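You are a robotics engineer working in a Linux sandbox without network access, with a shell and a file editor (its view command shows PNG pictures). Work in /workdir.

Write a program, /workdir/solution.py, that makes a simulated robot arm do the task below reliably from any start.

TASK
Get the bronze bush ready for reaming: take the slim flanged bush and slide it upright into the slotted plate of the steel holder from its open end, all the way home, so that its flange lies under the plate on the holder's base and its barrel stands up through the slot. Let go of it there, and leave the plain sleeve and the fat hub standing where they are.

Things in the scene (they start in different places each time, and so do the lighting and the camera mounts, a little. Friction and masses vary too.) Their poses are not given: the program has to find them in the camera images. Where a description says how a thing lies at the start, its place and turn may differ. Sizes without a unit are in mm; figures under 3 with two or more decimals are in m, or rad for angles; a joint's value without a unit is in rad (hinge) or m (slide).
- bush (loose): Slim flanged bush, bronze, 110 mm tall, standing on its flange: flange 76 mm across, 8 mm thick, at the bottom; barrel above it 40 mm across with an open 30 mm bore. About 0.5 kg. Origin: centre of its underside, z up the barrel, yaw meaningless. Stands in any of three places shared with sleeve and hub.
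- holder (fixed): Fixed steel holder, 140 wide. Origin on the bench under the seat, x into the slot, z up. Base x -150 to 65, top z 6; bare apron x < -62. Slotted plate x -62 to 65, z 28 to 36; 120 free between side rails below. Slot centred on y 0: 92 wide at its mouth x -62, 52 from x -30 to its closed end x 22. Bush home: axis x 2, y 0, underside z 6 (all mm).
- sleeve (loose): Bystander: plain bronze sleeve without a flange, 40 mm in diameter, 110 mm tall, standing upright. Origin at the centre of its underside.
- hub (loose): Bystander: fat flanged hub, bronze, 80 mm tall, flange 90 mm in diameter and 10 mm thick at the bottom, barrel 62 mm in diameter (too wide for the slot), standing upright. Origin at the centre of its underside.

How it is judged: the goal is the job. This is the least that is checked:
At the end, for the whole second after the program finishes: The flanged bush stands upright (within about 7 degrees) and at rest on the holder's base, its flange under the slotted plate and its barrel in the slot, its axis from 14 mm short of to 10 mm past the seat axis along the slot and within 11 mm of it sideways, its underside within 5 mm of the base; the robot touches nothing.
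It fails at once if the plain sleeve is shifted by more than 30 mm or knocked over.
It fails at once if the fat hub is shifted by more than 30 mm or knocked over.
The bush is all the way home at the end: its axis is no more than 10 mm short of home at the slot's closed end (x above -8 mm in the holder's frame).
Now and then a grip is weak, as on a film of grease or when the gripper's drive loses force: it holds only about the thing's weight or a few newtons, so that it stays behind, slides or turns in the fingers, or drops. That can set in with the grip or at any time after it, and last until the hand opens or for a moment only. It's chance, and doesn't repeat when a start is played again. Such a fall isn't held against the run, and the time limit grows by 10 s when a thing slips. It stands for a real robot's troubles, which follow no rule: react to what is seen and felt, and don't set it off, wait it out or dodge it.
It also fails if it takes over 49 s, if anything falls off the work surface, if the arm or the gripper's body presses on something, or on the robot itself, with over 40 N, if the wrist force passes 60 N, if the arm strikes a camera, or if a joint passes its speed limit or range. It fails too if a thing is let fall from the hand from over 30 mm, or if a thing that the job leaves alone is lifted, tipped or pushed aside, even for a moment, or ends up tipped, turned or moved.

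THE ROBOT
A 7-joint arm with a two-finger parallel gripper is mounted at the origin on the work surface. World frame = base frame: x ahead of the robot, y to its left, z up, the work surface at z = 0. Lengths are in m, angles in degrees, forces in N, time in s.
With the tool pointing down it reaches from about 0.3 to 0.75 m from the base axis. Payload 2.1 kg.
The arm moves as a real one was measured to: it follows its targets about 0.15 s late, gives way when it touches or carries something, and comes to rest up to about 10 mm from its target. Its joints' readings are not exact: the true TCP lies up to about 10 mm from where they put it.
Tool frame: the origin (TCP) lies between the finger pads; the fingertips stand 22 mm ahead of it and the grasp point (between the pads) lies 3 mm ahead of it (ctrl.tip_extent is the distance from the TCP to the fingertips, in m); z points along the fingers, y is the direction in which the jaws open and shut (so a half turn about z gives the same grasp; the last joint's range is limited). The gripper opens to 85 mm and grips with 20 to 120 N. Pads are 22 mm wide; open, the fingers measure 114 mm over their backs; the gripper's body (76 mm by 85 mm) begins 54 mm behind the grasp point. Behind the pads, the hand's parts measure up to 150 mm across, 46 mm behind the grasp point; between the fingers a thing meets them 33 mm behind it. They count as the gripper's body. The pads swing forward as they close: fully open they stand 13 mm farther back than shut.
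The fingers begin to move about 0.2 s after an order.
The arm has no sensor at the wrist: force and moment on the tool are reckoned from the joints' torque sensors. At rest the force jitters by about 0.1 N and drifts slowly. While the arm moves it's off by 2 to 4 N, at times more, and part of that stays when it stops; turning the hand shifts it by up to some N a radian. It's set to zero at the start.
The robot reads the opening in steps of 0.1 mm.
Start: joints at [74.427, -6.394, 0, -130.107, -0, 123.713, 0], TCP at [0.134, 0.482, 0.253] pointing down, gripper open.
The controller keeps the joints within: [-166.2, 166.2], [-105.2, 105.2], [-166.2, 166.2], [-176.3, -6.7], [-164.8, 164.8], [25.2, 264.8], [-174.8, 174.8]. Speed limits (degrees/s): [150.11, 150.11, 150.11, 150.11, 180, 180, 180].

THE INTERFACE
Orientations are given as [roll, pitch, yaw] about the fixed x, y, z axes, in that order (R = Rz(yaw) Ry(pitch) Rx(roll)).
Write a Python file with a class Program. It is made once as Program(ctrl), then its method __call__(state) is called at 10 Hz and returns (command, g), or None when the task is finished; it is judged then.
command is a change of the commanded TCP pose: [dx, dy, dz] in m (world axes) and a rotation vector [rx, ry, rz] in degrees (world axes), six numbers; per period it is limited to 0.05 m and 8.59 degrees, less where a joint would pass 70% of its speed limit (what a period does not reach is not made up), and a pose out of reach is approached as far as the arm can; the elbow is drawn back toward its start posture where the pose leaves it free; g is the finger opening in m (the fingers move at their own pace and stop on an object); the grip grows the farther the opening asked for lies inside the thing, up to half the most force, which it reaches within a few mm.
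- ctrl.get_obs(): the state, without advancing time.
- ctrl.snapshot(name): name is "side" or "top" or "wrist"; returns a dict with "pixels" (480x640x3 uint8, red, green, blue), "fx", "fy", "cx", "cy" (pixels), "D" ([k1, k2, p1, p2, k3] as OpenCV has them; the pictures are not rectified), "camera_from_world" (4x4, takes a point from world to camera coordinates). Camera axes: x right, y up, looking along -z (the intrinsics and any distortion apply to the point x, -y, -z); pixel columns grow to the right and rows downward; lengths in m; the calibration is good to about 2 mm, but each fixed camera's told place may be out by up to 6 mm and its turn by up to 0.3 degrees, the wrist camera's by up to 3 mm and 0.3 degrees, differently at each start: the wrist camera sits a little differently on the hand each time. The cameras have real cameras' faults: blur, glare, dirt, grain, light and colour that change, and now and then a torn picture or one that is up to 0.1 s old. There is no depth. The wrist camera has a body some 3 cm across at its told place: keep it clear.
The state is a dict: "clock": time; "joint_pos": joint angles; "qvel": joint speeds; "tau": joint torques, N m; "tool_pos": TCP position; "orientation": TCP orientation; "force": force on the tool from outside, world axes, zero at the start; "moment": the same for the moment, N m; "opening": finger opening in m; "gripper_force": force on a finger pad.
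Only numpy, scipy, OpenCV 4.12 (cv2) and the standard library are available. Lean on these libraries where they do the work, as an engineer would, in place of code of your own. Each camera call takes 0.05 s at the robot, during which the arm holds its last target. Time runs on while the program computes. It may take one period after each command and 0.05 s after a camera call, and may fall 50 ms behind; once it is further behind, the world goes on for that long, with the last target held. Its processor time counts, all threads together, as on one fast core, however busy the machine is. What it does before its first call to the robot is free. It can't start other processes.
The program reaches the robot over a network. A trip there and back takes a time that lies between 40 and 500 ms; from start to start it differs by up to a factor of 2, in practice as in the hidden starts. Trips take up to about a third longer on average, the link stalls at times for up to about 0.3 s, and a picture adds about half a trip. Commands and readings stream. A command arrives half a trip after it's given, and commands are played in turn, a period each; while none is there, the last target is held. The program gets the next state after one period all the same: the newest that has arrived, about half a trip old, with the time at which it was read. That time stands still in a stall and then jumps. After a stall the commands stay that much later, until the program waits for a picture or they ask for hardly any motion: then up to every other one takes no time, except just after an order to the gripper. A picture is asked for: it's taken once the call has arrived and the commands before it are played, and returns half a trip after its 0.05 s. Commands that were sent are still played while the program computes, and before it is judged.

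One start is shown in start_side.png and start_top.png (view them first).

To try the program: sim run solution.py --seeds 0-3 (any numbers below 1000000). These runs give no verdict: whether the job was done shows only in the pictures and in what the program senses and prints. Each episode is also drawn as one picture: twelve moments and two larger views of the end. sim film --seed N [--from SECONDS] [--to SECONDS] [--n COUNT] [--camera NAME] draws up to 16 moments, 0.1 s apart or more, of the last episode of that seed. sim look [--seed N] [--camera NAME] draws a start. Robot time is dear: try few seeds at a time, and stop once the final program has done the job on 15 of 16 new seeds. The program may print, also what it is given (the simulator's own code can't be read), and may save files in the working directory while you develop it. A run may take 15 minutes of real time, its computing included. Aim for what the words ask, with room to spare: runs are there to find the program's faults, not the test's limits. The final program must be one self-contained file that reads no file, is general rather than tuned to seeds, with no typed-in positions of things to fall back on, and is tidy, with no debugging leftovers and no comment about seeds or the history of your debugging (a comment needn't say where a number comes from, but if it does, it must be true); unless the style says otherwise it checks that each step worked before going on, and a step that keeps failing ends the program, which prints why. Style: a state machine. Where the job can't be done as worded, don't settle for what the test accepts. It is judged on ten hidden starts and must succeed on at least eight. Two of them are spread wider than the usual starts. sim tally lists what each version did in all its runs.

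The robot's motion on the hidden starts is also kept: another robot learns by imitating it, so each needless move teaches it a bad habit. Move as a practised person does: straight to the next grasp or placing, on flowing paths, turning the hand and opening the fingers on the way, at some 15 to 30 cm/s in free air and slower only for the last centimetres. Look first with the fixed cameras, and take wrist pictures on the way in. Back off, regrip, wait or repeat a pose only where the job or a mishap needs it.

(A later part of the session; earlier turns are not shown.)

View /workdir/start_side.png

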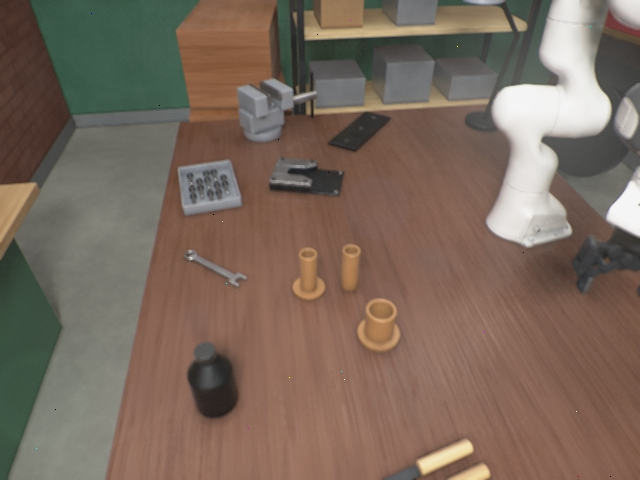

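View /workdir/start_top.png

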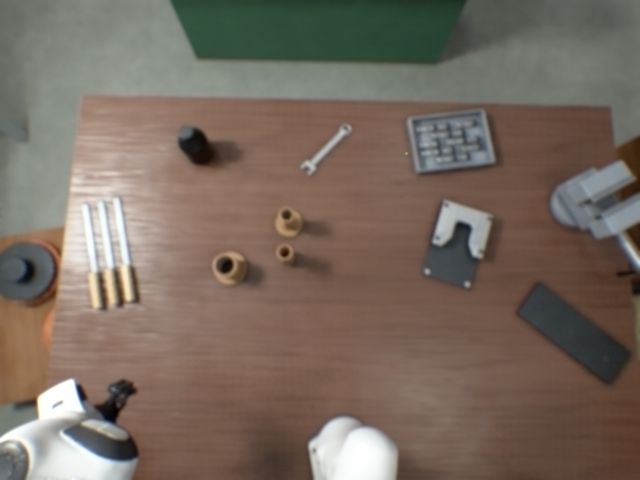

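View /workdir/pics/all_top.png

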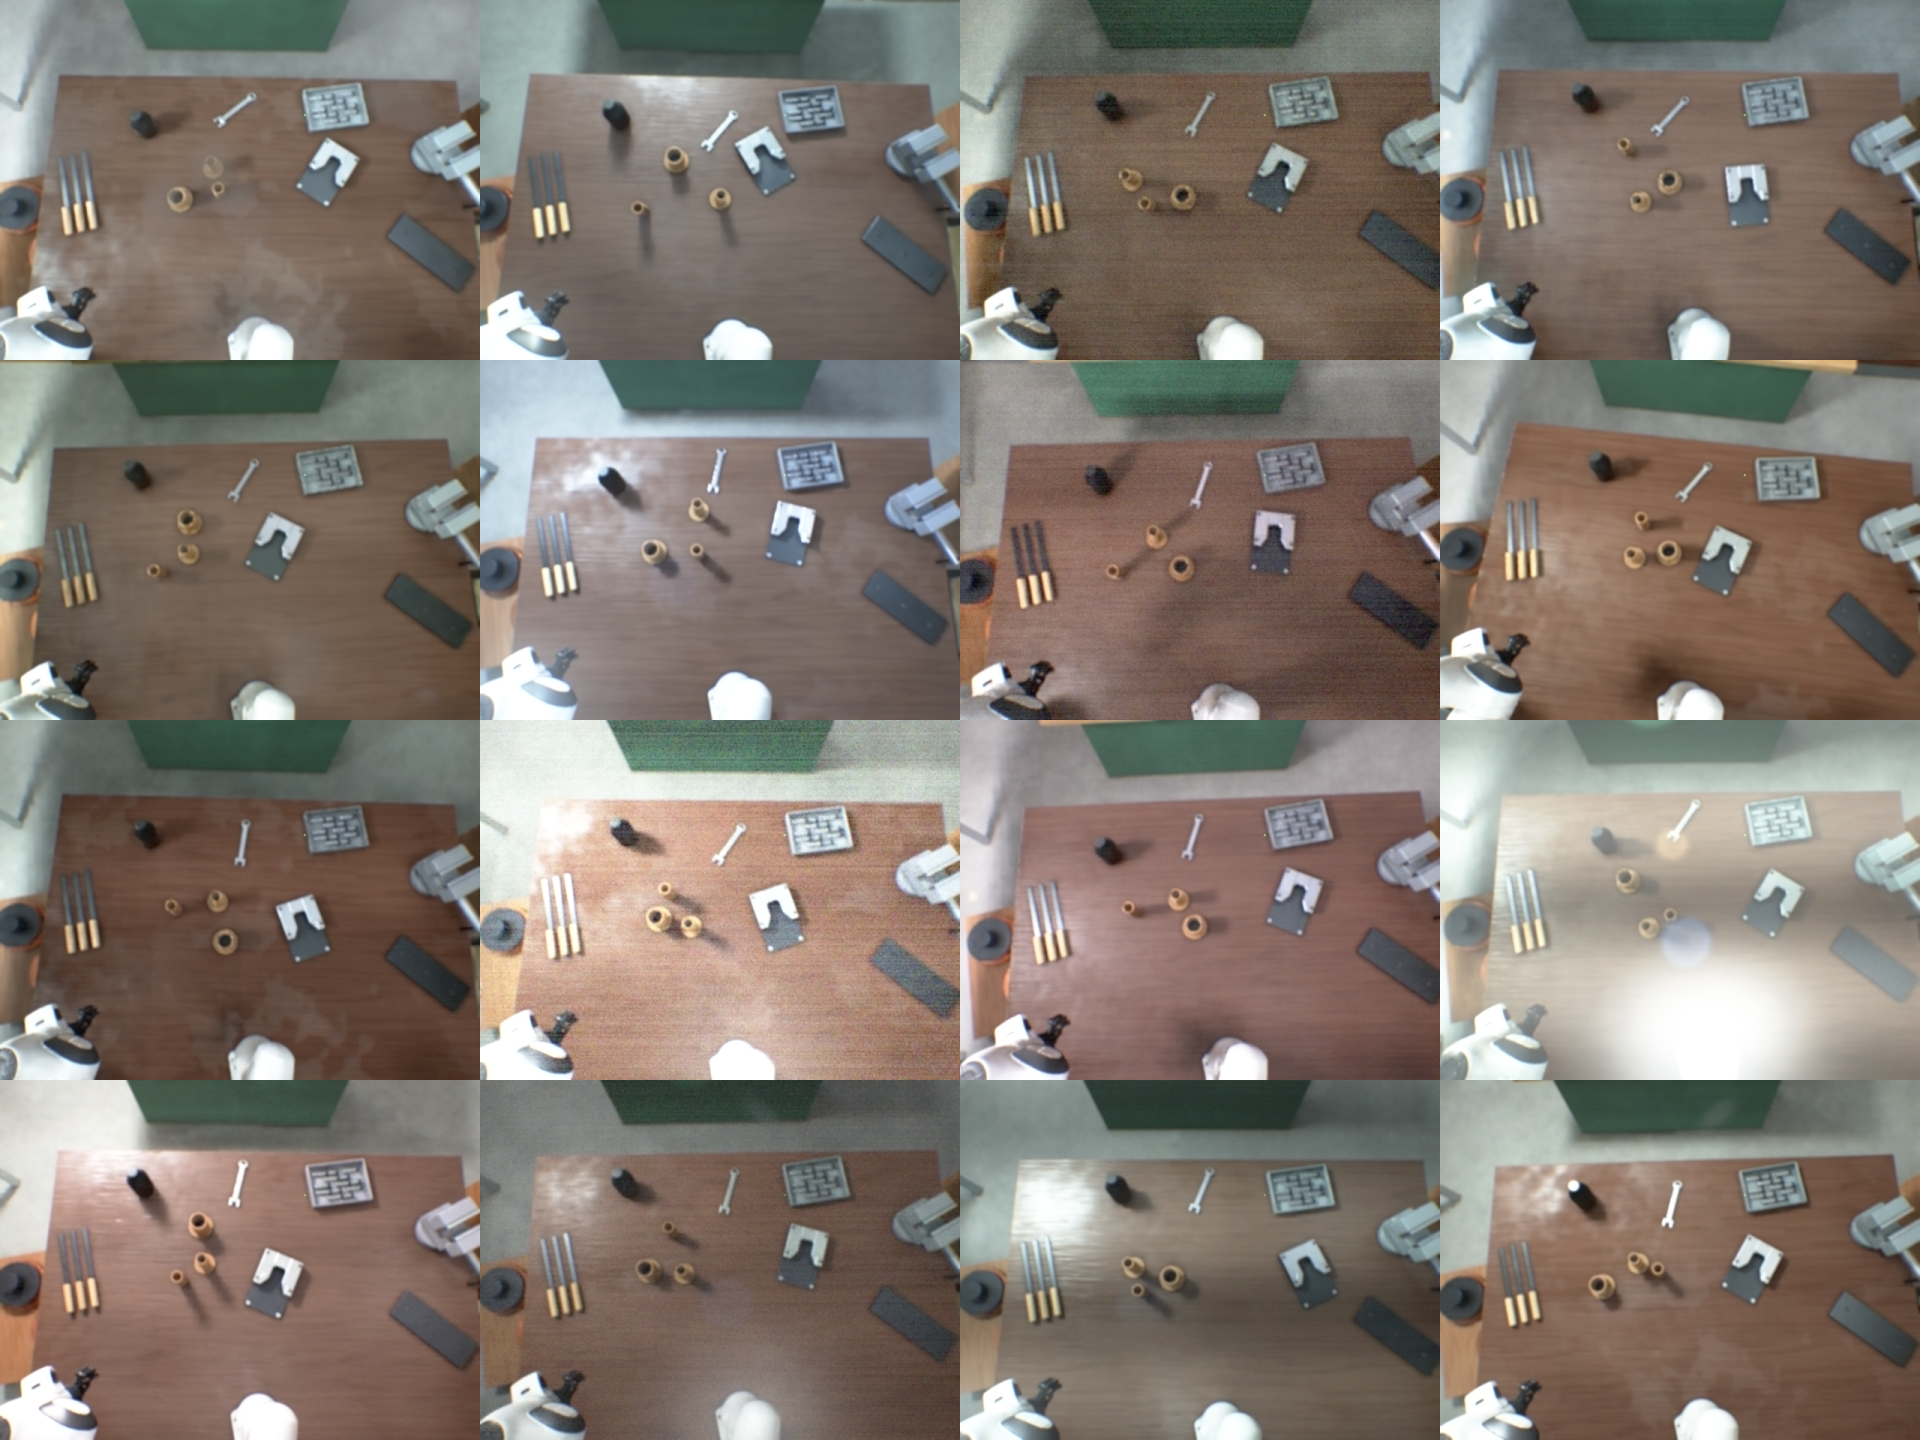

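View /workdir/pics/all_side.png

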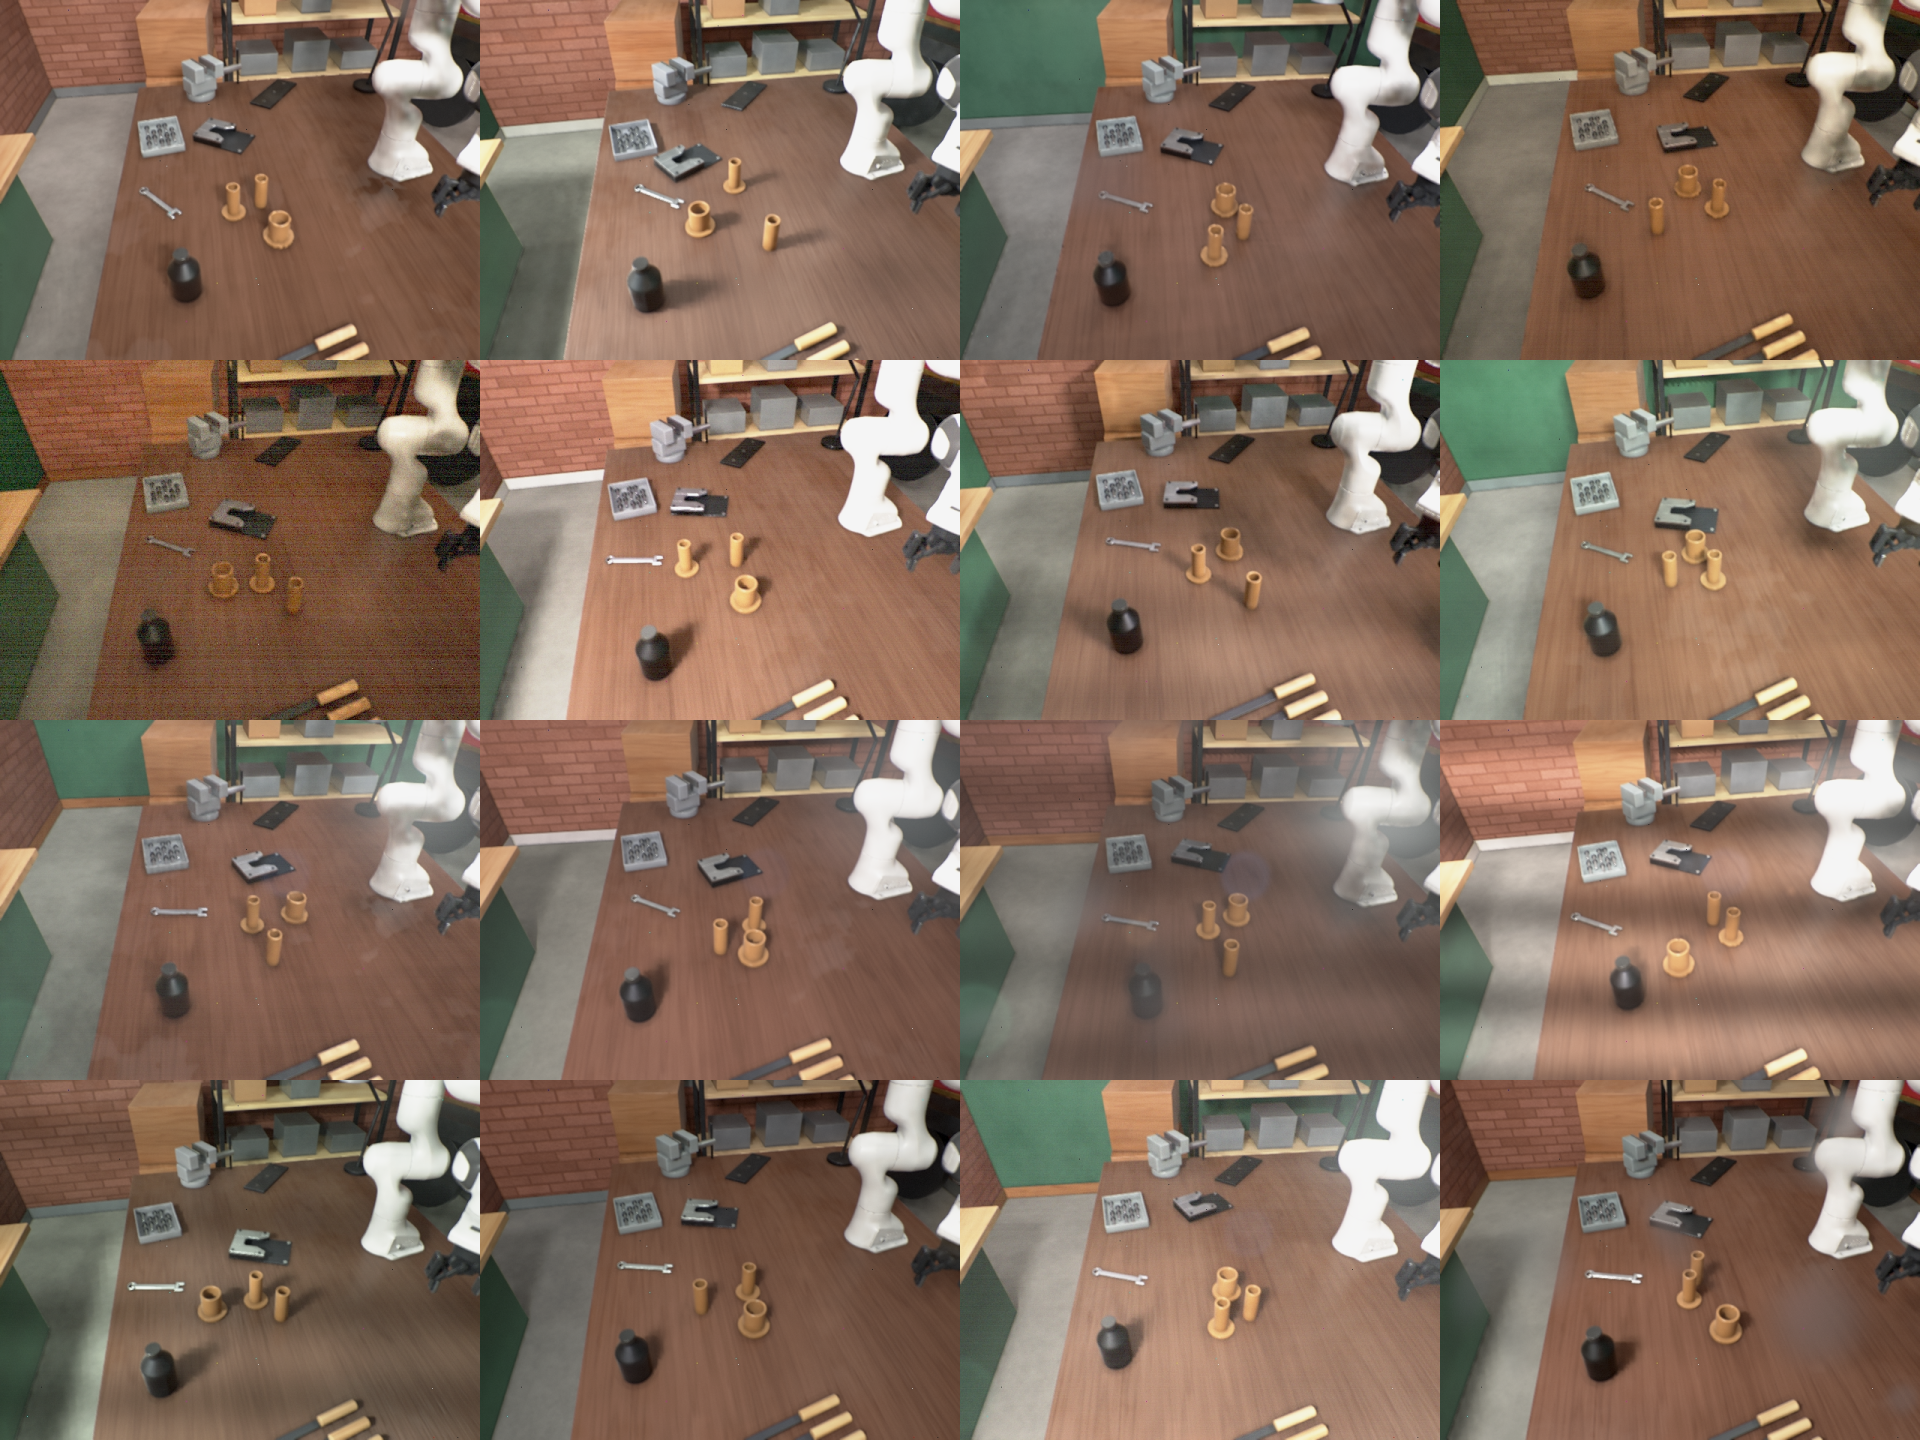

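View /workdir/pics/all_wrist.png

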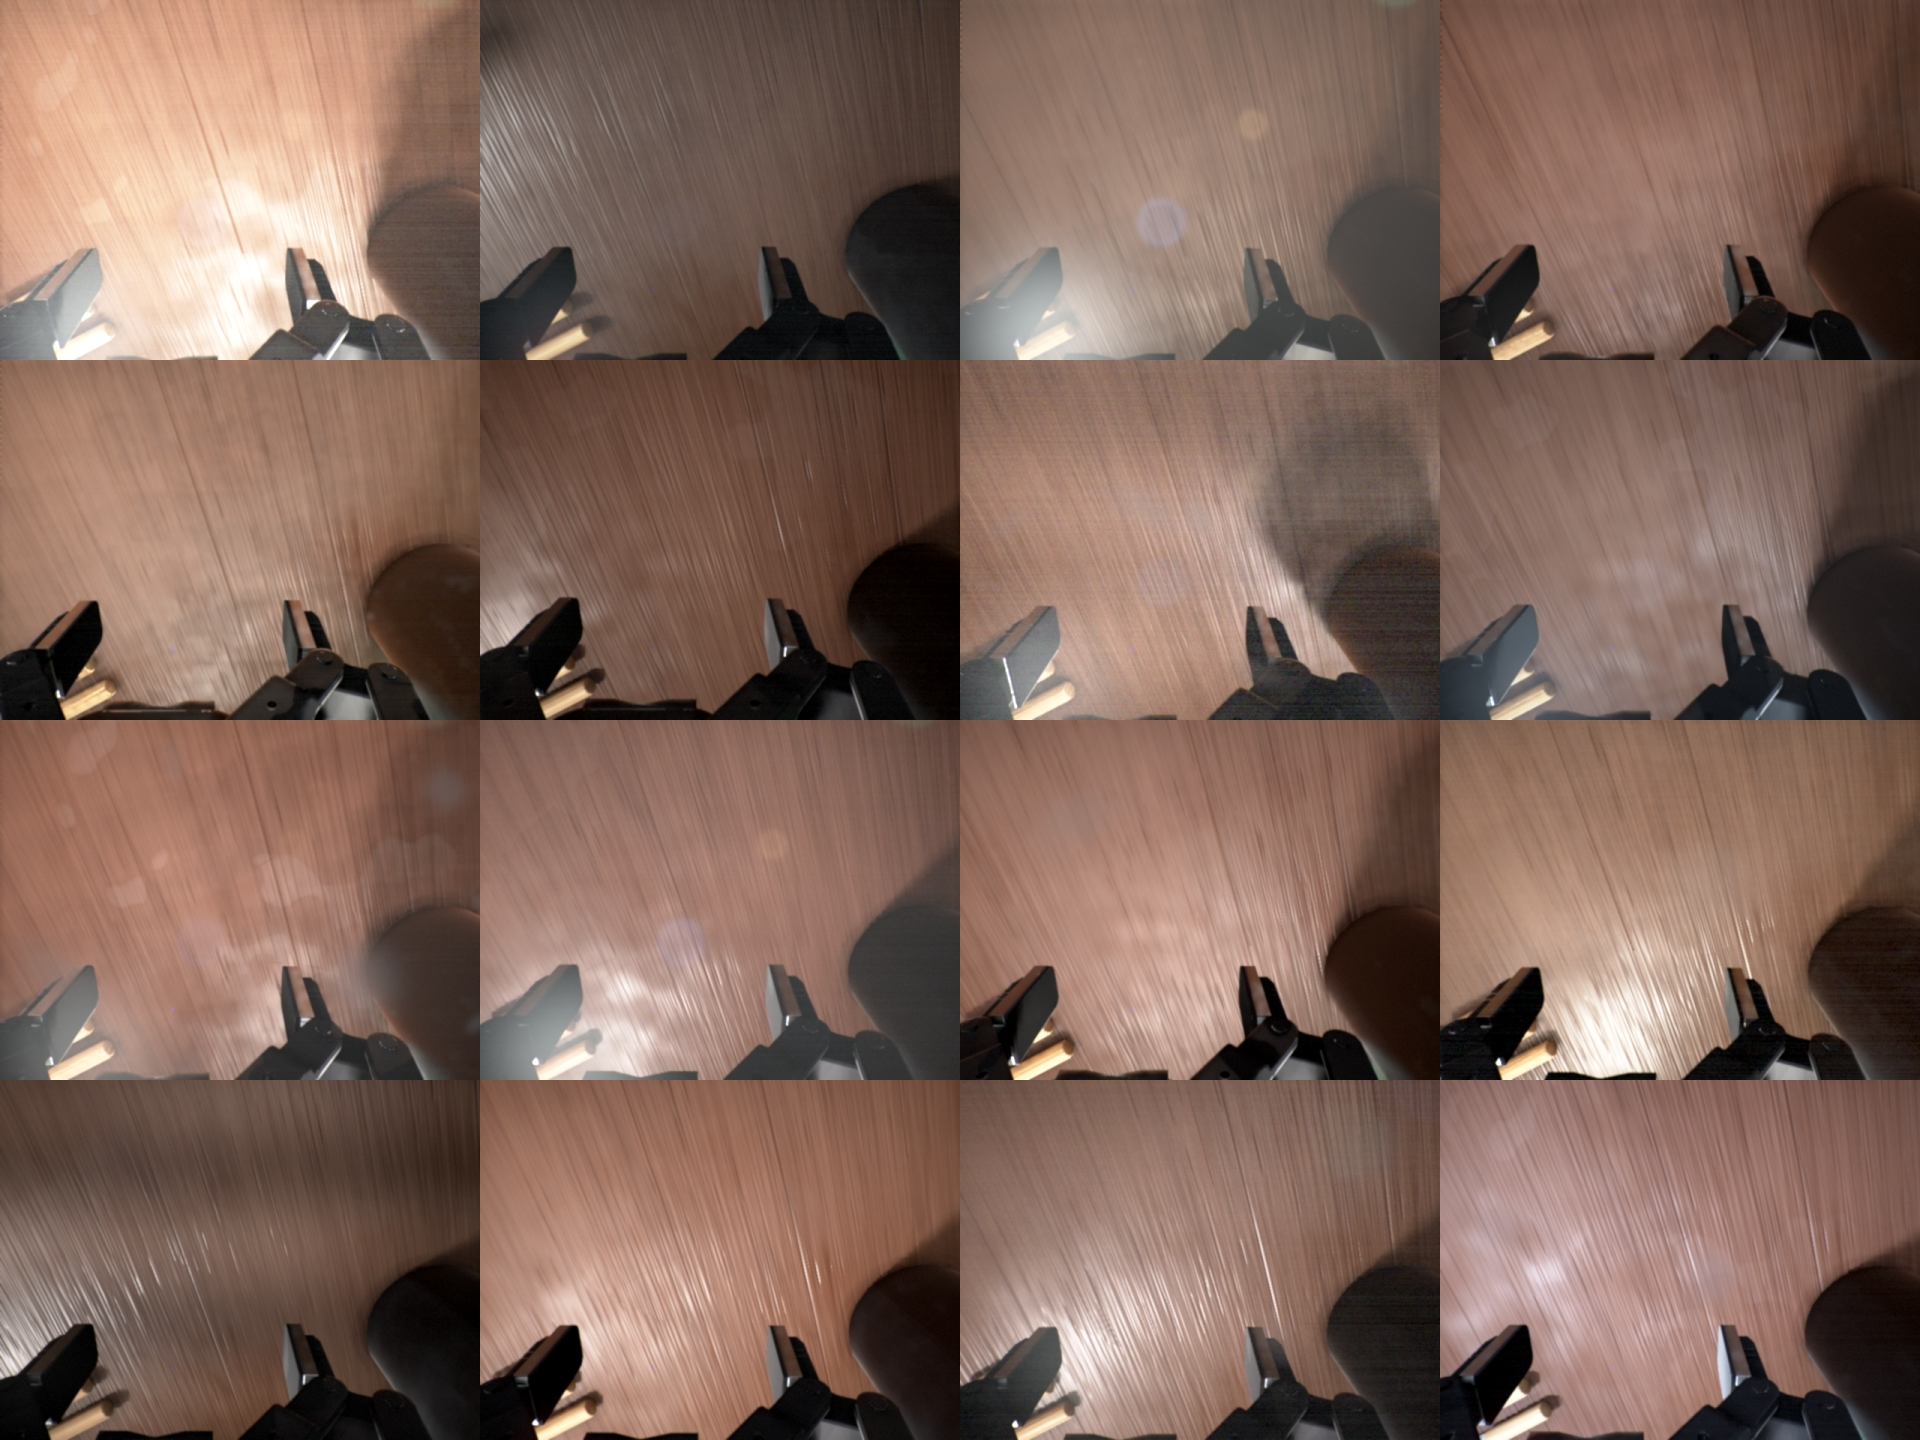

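```bash
cd /workdir; cat > feat.py <<'E'
import pickle,cv2,numpy as np
D=[pickle.load(open(f'data/s{i}.pkl','rb')) for i in range(16)]
rows=[]
for i in (0,2,4,9,10,11,14):
    r=[]
    for n,sl in (('top',np.s_[150:330,180:500]),('side',np.s_[150:370,230:450])):
        im=cv2.GaussianBlur(D[i][n]['pixels'],(0,0),1.0)
        bg=cv2.resize(cv2.medianBlur(cv2.resize(im,(160,120),interpolation=cv2.INTER_AREA),31),(640,480)).astype(np.float32)
        l=np.log((im+12.)/(bg+12))
        yel=(l[...,0]+l[...,1])/2-l[...,2]
        red=l[...,0]-(l[...,1]+l[...,2])/2
        g=lambda a,k: cv2.cvtColor(np.clip(128+a*k,0,255).astype(np.uint8),cv2.COLOR_GRAY2BGR)
        for a in (im[...,::-1],g(yel,300),g(red,300) if n=='top' else g(l.mean(2),150)):
            a=a[sl]; r.append(cv2.resize(a,(int(a.shape[1]*220/a.shape[0]),220)))
    rows.append(np.hstack(r))
cv2.imwrite('pics/f.png',np.vstack(rows))
E
python3 feat.py
```

View /workdir/pics/f.png

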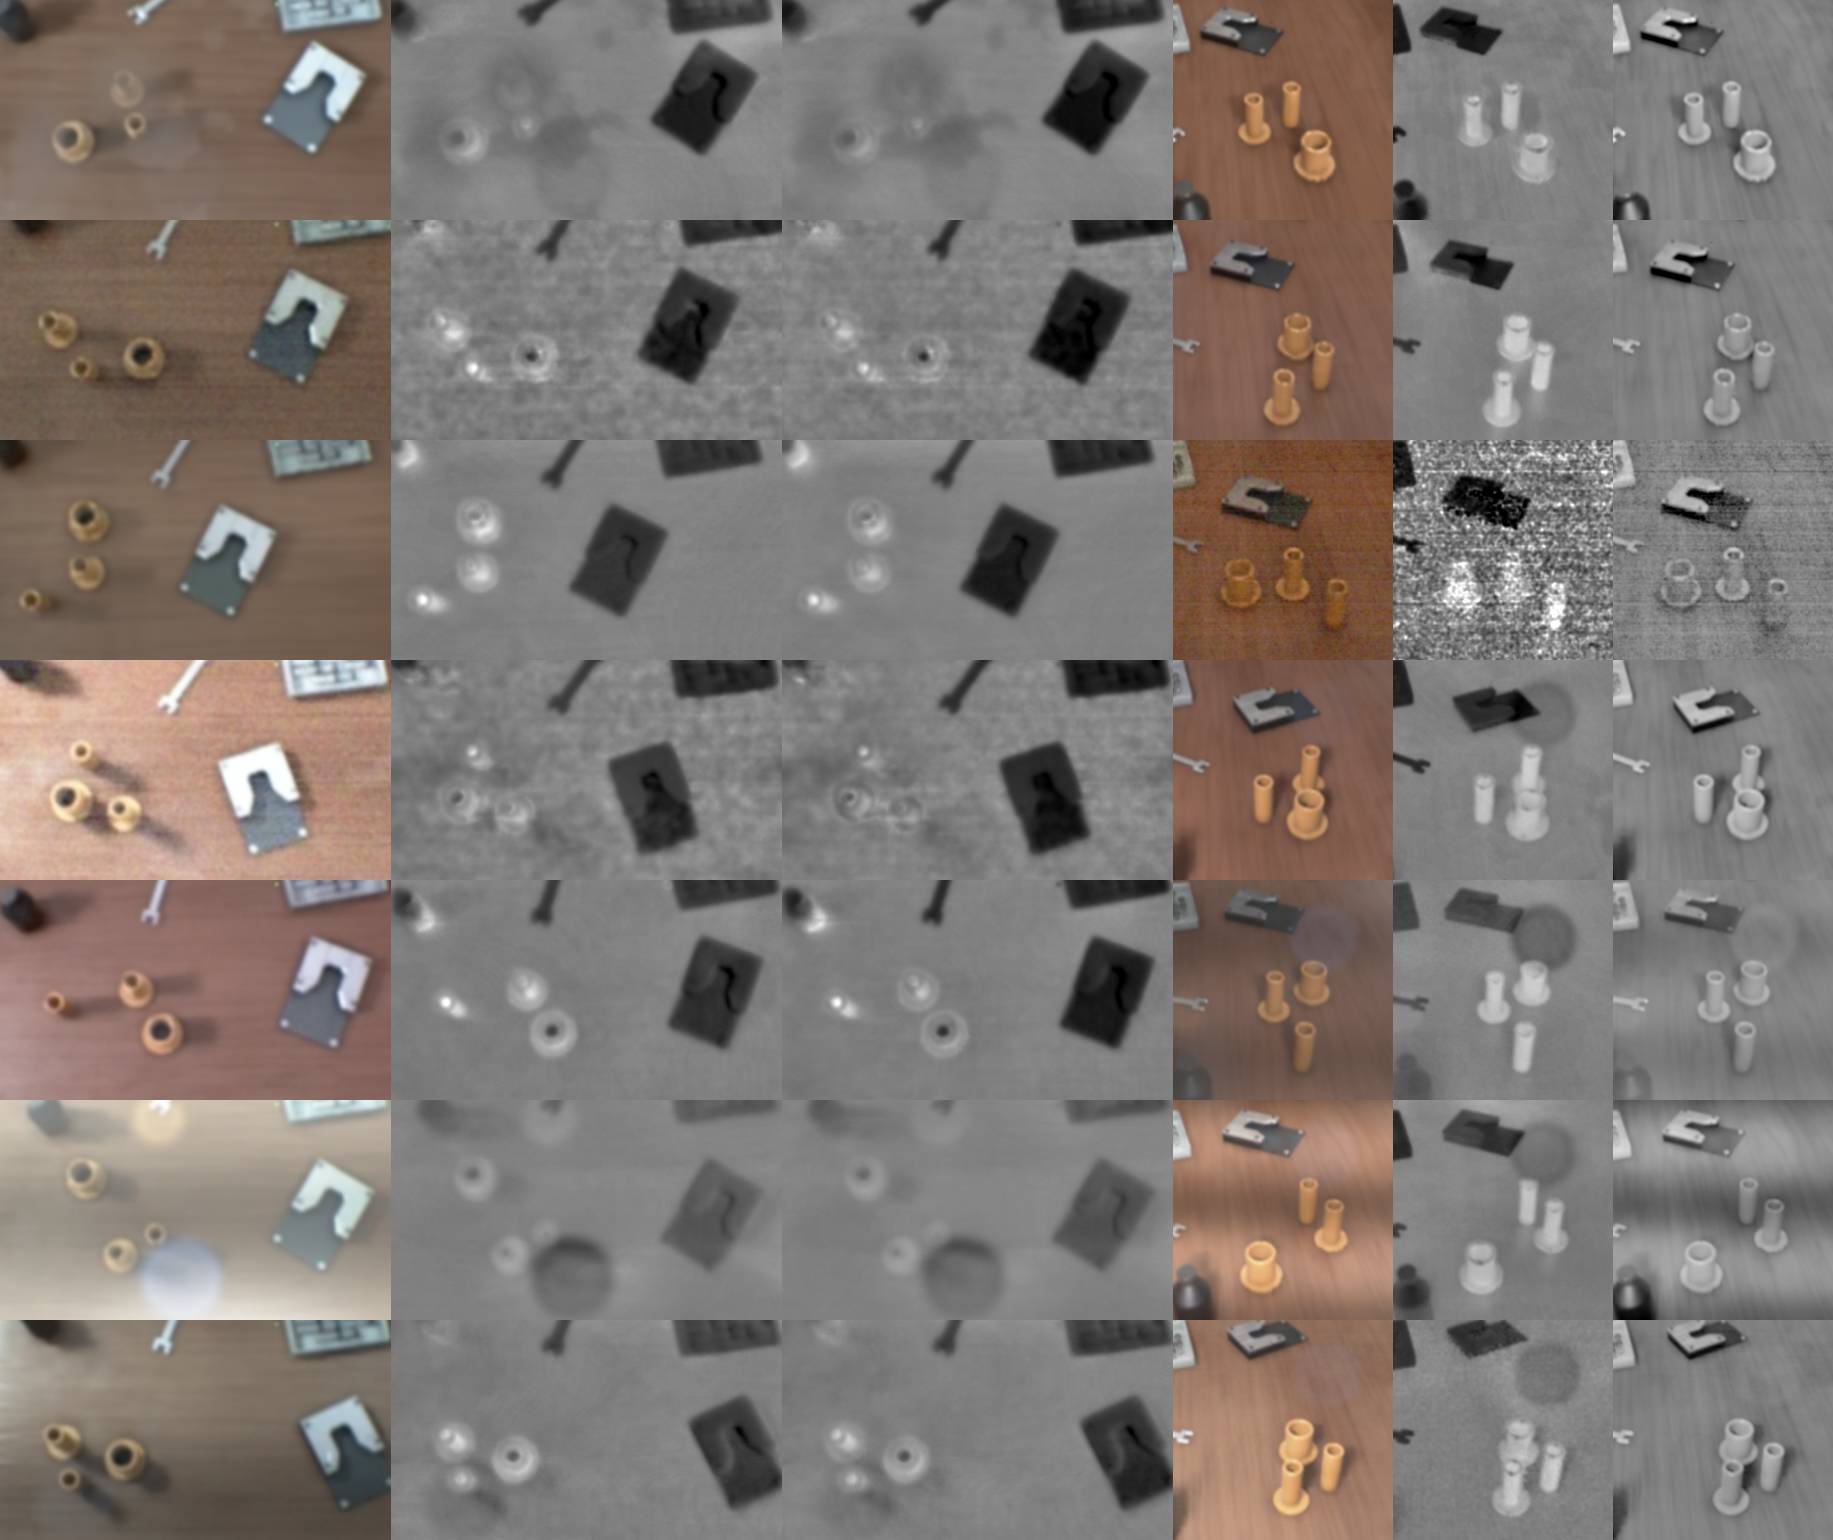

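```bash
cd /workdir; cat > vis.py <<'E'
import itertools
from collections import namedtuple

import cv2
import numpy as np
from scipy.spatial.transform import Rotation

cv2.setNumThreads(1)

Part = namedtuple("Part", "name height radius bore flange_radius flange_height")
BUSH = Part("bush", 0.110, 0.020, 0.015, 0.038, 0.008)
SLEEVE = Part("sleeve", 0.110, 0.020, 0.015, 0.020, 0.0)
HUB = Part("hub", 0.080, 0.031, 0.024, 0.045, 0.010)

BASE_TOP, PLATE_TOP = 0.006, 0.036
BASE_OUTLINE = np.array([[-150, -70], [65, -70], [65, 70], [-150, 70]]) / 1000
PLATE_OUTLINE = np.array([[-62, -70], [65, -70], [65, 70], [-62, 70], [-62, 46], [-30, 26],
                          [22, 26], [22, -26], [-30, -26], [-62, -46]]) / 1000
BRONZE, GREY, LIGHT = range(3)


def turn(yaw):
    c, s = np.cos(yaw), np.sin(yaw)
    return np.array([[c, -s, 0], [s, c, 0], [0, 0, 1]])


def unit(v):
    return v / np.maximum(np.linalg.norm(v, axis=-1, keepdims=True), 1e-9)


def at_height(xy, z):
    xy = np.asarray(xy, float)[..., :2]
    return np.concatenate([xy, np.broadcast_to(z, xy.shape[:-1])[..., None]], axis=-1)


def grid(*axes):
    return np.stack(np.meshgrid(*axes, indexing="ij"), axis=-1).reshape(-1, len(axes))


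class View:
    """One picture with its calibration and its edge fields."""

    def __init__(self, shot, blur=1.2):
        K = np.array([[shot["fx"], 0, shot["cx"]], [0, shot["fy"], shot["cy"]], [0, 0, 1]])
        pose = np.asarray(shot["camera_from_world"])
        self.matrix = K @ np.diag([1, -1, -1]) @ pose[:3]
        self.eye = np.linalg.inv(pose)[:3, 3]
        self.pixels = cv2.undistort(shot["pixels"], K, np.asarray(shot["D"]))
        r, g, b = cv2.split(cv2.GaussianBlur(self.pixels.astype(np.float32), (0, 0), blur))
        light = (r + g + b) / 3
        self.channels = {BRONZE: r + 0.4 * g - b, GREY: 100 * (b - r) / (light + 20),
                         LIGHT: 100 * cv2.log(light + 20)}
        self.fields = {}

    def project(self, points):
        h = points @ self.matrix[:, :3].T + self.matrix[:, 3]
        return h[..., :2] / np.maximum(h[..., 2:], 1e-3)

    def field(self, channel):
        if channel not in self.fields:
            gx, gy = (cv2.Sobel(self.channels[channel], cv2.CV_32F, d, 1 - d, scale=1 / 8) for d in (1, 0))
            size = cv2.magnitude(gx, gy)
            size += 1.0 + 2 * float(np.median(size[::8, ::8]))
            self.fields[channel] = cv2.merge([gx / size, gy / size])
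        return self.fields[channel]

    def agreement(self, edges, moves, centre=np.zeros(3)):
        total, count = 0, 0
        weights = np.c_[np.ones(len(moves)), moves].astype(np.float32)
        for channel, points, along, rising in edges:
            uv = self.project(points)
            def flow(d):
                return (self.project(points + 1e-3 * d) - uv) / 1e-3
            normal = unit(flow(along))[:, ::-1] * [1, -1]
            normal *= np.sign(np.sum(normal * flow(rising), axis=1, keepdims=True))
            basis = [uv] + [flow(d) for d in np.eye(3)] + [flow(np.cross([0, 0, 1], points - centre))]
            where = weights @ np.array(basis, np.float32).reshape(5, -1)
            seen = cv2.remap(self.field(channel), where.reshape(len(moves), -1, 2), None, cv2.INTER_LINEAR)
            total = total + seen.reshape(len(moves), -1) @ normal.astype(np.float32).ravel()
            count += len(points)
        return total / count


def part_edges(part, foot, eye, n=36):
    eye = eye - foot
    angle = np.linspace(0, 2 * np.pi, n, endpoint=False)
    out = at_height(np.c_[np.cos(angle), np.sin(angle)], 0.0)
    up = np.array([0, 0, 1.0])
    around = np.cross(up, out)

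    def sight(points, z):
        return points[:, :2] + (eye[:2] - points[:, :2]) * ((z - points[:, 2]) / (eye[2] - points[:, 2]))[:, None]

    near = out @ eye > part.flange_radius
    flange = at_height(out * part.flange_radius, np.where(near, 0.0, part.flange_height))
    clear = np.all([np.linalg.norm(sight(flange, z), axis=1) > part.radius
                    for z in np.linspace(0.012, part.height, 8)], axis=0)
    pieces = [(flange[clear], around[clear], -out[clear]),
              (at_height(out * part.bore, part.height)[::2], around[::2], out[::2])]
    rim = at_height(out * part.radius, part.height)
    far = out @ eye < part.radius
    barrel = [(rim[far], around[far], -out[far])]
    distance = np.hypot(*eye[:2])
    if distance > 2 * part.radius:
        heights = np.linspace(0.01, part.height, max(2, int(n / 3 * min(1, distance / eye[2]))))
        for side in (-1, 1):
            o = turn(np.arctan2(eye[1], eye[0]) + side * np.arccos(part.radius / distance))[:, 0]
            line = part.radius * o + heights[:, None] * up
            barrel.append((line, np.tile(up, (len(line), 1)), np.tile(-o, (len(line), 1))))
    for piece in barrel:
        free = np.linalg.norm(sight(piece[0], part.flange_height), axis=1) > part.flange_radius
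        pieces.append([a[free] for a in piece])
    points, along, rising = (np.concatenate(a) for a in zip(*pieces))
    return [(BRONZE, points + foot, along, rising)]


def holder_edges(origin, yaw, eye):
    R = turn(yaw)
    eye = R.T @ (eye - origin)

    def line(a, b, z):
        n = max(2, int(np.linalg.norm(b - a) / 0.006))
        along = np.tile(at_height(unit(b - a), 0.0), (n, 1))
        points = at_height(a + np.outer((np.arange(n) + 0.5) / n, b - a), z)
        return points @ R.T + origin, along @ R.T, np.cross([0, 0, 1], along) @ R.T

    def outline(a, b, top):
        a, b = np.array(a) / 1000, np.array(b) / 1000
        facing = (b - a)[1] * (eye - at_height(a, 0.0))[0] - (b - a)[0] * (eye[1] - a[1]) > 0
        return line(a, b, 0.0 if facing else top)

    rim = [outline([-62, 70], [-150, 70], BASE_TOP), outline([-150, 70], [-150, -70], BASE_TOP),
           outline([-150, -70], [-62, -70], BASE_TOP), outline([-62, -70], [65, -70], PLATE_TOP),
           outline([65, -70], [65, 70], PLATE_TOP), outline([65, 70], [-62, 70], PLATE_TOP)]
    slot = [line(a, b, PLATE_TOP) for a, b in zip(PLATE_OUTLINE[3:], np.roll(PLATE_OUTLINE, -1, axis=0)[3:])]
    return [(channel, *(np.concatenate(a) for a in zip(*lines))) for channel, lines in ((GREY, rim), (LIGHT, slot))]


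def span(reach, step):
    n = int(round(reach / step))
    return np.arange(-n, n + 1) * step


def find_parts(views, parts):
    step, tile = 0.004, 25
    xs, ys = np.arange(0.3, 0.81, 0.1), np.arange(-0.4, 0.51, 0.1)
    local = grid(span(0.048, step), span(0.048, step), [0], [0])
    corner = np.array([xs[0], ys[0]]) - 0.048
    options = []
    for part in parts:
        maps = [np.block([[v.agreement(part_edges(part, np.array([x, y, 0]), v.eye), local).reshape(tile, tile)
                           for y in ys] for x in xs]) for v in views]
        joint = np.mean([cv2.dilate(m, np.ones((5, 5))) + 0.1 * m for m in maps], axis=0)
        peaks = []
        for _ in range(5):
            i, j = np.unravel_index(joint.argmax(), joint.shape)
            peaks.append((float(joint[i, j]), corner + step * np.array([i, j])))
            cv2.circle(joint, (int(j), int(i)), 10, -1, -1)
        options.append(peaks)

    def apart(choice):
        return all(np.linalg.norm(a[1] - b[1]) > 0.05 for a, b in itertools.combinations(choice, 2))
    ranked = sorted(filter(apart, itertools.product(*options)), key=lambda c: -sum(s for s, _ in c))
    return ranked


def fit_holder(view, origin, yaw, reach=0.024, swing=0.12):
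    for r, dr, a, da in ((reach, 0.003, swing, 0.03), (0.004, 0.0007, 0.03, 0.006)):
        moves = grid(span(r, dr), span(r, dr), [0], span(a, da))
        score = view.agreement(holder_edges(origin, yaw, view.eye), moves, origin)
        best = moves[score.argmax()]
        origin, yaw = origin + best[:3], yaw + best[3]
    return origin, yaw, score.max()


def find_holder(view):
    step = 0.006
    xs, ys = np.arange(0.1, 0.95, step), np.arange(-0.7, 0.7, step)
    where = view.project(at_height(grid(xs, ys), 0.02)).astype(np.float32).reshape(len(xs), len(ys), 2)
    plan = {c: cv2.remap(view.channels[c], where, None, cv2.INTER_LINEAR, borderMode=cv2.BORDER_REPLICATE)
            for c in (GREY, LIGHT)}
    half, middle = 24, np.array([-0.0425, 0])
    guesses = []
    for yaw in np.radians(np.arange(-180, 180, 10)):
        R = turn(yaw)[:2, :2]
        base, plate = (cv2.fillPoly(np.zeros((2 * half + 1,) * 2, np.float32),
                                    [np.int32(np.round((o - middle) @ R.T / step + half))[:, ::-1]], 1.0)
                       for o in (BASE_OUTLINE, PLATE_OUTLINE))
        match = (cv2.matchTemplate(plan[GREY], base, cv2.TM_CCOEFF_NORMED)
                 + cv2.matchTemplate(plan[LIGHT], plate - 0.15 * base, cv2.TM_CCOEFF_NORMED))
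        _, score, _, (j, i) = cv2.minMaxLoc(match)
        guesses.append((score, at_height([xs[i + half], ys[j + half]] - R @ middle, 0.0), yaw))
    guesses.sort(key=lambda g: -g[0])
    return max((fit_holder(view, origin, yaw, 0.012) for _, origin, yaw in guesses[:4]), key=lambda f: f[2])
E
cat > tv.py <<'E'
from vis import *
import pickle,time
np.set_printoptions(precision=3,suppress=True)
def draw(im,v,edges,k=2,col=(0,255,0)):
    for e in edges:
        for p in v.project(e[1]): cv2.circle(im,(int((p[0]+.5)*k),int((p[1]+.5)*k)),1,col,-1)
out=[]
for i in range(16):
    d=pickle.load(open(f'data/s{i}.pkl','rb'))
    t=time.process_time()
    V=[View(d['top']),View(d['side'])]
    t1=time.process_time()
    r=find_parts(V,(BUSH,SLEEVE,HUB)); t2=time.process_time()
    o,y,s=find_holder(V[0]); o2,y2,s2=fit_holder(V[1],o,y); t3=time.process_time()
    b=r[0]; alt=next(c for c in r if np.linalg.norm(c[0][1]-b[0][1])>.03)
    print(i,[(round(s,2),p) for s,p in b],'margin %.2f %.2f'%tuple(sum(s for s,_ in b)-sum(s for s,_ in a) for a in (alt,r[1])),o[:2],'%.1f %.2f'%(np.degrees(y),s),(o2-o)[:2],'%.1f %.2f'%(np.degrees(y2-y),s2),'t %.2f %.2f %.2f'%(t1-t,t2-t1,t3-t2))
    row=[]
    for v,sl in zip(V,(np.s_[300:700,360:1000],np.s_[300:700,460:900])):
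        im=cv2.resize(v.pixels[...,::-1],None,fx=2,fy=2)
        for P,(s,p),c in zip((BUSH,SLEEVE,HUB),b,((0,255,0),(255,0,0),(0,0,255))): draw(im,v,part_edges(P,at_height(p,0.),v.eye),col=c)
        draw(im,v,holder_edges(o,y,v.eye)); row.append(im[sl])
    out.append(np.hstack(row))
cv2.imwrite('pics/f.png',np.vstack([np.hstack([out[a],out[b]]) for a,b in((0,4),(9,11),(14,15))]))
E
python3 tv.py
```

View /workdir/pics/f.png

```text
0 [(0.65, array([0.596, 0.164])), (0.68, array([0.504, 0.136])), (0.78, array([0.476, 0.284]))] margin 0.44 0.42 [ 0.617 -0.281] -32.8 0.77 [-0.001  0.01 ] -0.3 0.72 t 0.04 0.51 0.27
1 [(0.8, array([0.488, 0.048])), (0.58, array([0.444, 0.32 ])), (0.81, array([0.628, 0.212]))] margin 0.56 0.53 [ 0.663 -0.093] 30.7 0.75 [ 0.004 -0.01 ] 0.0 0.74 t 0.13 0.66 0.31
2 [(0.7, array([0.548, 0.34 ])), (0.59, array([0.452, 0.272])), (0.73, array([0.484, 0.148]))] margin 0.48 0.48 [ 0.588 -0.207] -27.6 0.69 [-0.001  0.004] -1.4 0.77 t 0.10 0.74 0.30
3 [(0.74, array([0.448, 0.204])), (0.58, array([0.64 , 0.256])), (0.76, array([0.524, 0.096]))] margin 0.55 0.30 [ 0.518 -0.186] 6.2 0.75 [-0.001 -0.001] -1.0 0.69 t 0.09 0.73 0.28
4 [(0.66, array([0.528, 0.244])), (0.49, array([0.456, 0.348])), (0.65, array([0.64, 0.24]))] margin 0.49 0.29 [ 0.576 -0.091] -28.6 0.77 [ 0.004 -0.001] -0.7 0.56 t 0.11 0.63 0.29
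5 [(0.72, array([0.66 , 0.132])), (0.66, array([0.5  , 0.136])), (0.76, array([0.504, 0.296]))] margin 0.48 0.48 [ 0.609 -0.217] -13.1 0.69 [0.005 0.   ] -0.7 0.74 t 0.09 0.64 0.27
6 [(0.69, array([0.58 , 0.212])), (0.5, array([0.448, 0.348])), (0.78, array([0.464, 0.124]))] margin 0.47 0.47 [ 0.592 -0.215] -8.3 0.70 [-0.004 -0.007] -2.8 0.67 t 0.11 0.71 0.39
7 [(0.75, array([0.472, 0.24 ])), (0.62, array([0.6  , 0.224])), (0.72, array([0.504, 0.116]))] margin 0.48 0.41 [ 0.535 -0.09 ] -18.6 0.78 [0.004 0.001] 0.0 0.80 t 0.10 0.70 0.28
8 [(0.71, array([0.544, 0.148])), (0.7, array([0.504, 0.3  ])), (0.82, array([0.392, 0.112]))] margin 0.51 0.45 [ 0.488 -0.156] 20.0 0.78 [-0.005 -0.01 ] -0.3 0.77 t 0.11 0.66 0.23
9 [(0.69, array([0.468, 0.184])), (0.6, array([0.588, 0.268])), (0.75, array([0.492, 0.304]))] margin 0.47 0.47 [ 0.544 -0.118] 19.0 0.68 [-0.002  0.012] 0.0 0.78 t 0.09 0.61 0.25
10 [(0.72, array([0.56 , 0.172])), (0.6, array([0.524, 0.34 ])), (0.82, array([0.46 , 0.112]))] margin 0.52 0.52 [ 0.571 -0.269] -24.2 0.77 [0.008 0.007] 0.7 0.73 t 0.07 0.67 0.26
11 [(0.74, array([0.432, 0.192])), (0.61, array([0.472, 0.112])), (0.69, array([0.608, 0.276]))] margin 0.53 0.38 [ 0.547 -0.28 ] -32.1 0.67 [ 0.014 -0.004] -0.3 0.77 t 0.09 0.58 0.25
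12 [(0.78, array([0.528, 0.204])), (0.63, array([0.468, 0.284])), (0.78, array([0.668, 0.224]))] margin 0.53 0.53 [ 0.492 -0.058] -21.4 0.75 [ 0.004 -0.01 ] 0.0 0.80 t 0.10 0.68 0.26
13 [(0.67, array([0.492, 0.204])), (0.5, array([0.644, 0.248])), (0.71, array([0.504, 0.336]))] margin 0.47 0.27 [ 0.592 -0.239] -15.9 0.73 [-0.007 -0.007] 0.3 0.82 t 0.12 0.65 0.29
14 [(0.69, array([0.544, 0.324])), (0.63, array([0.456, 0.288])), (0.78, array([0.504, 0.184]))] margin 0.44 0.36 [ 0.555 -0.292] 24.8 0.75 [ 0.004 -0.007] 0.0 0.75 t 0.09 0.65 0.28
15 [(0.75, array([0.56, 0.22])), (0.59, array([0.524, 0.14 ])), (0.85, array([0.476, 0.352]))] margin 0.54 0.29 [ 0.56  -0.219] -30.7 0.77 [-0.001  0.001] 0.0 0.76 t 0.09 0.66 0.28
```

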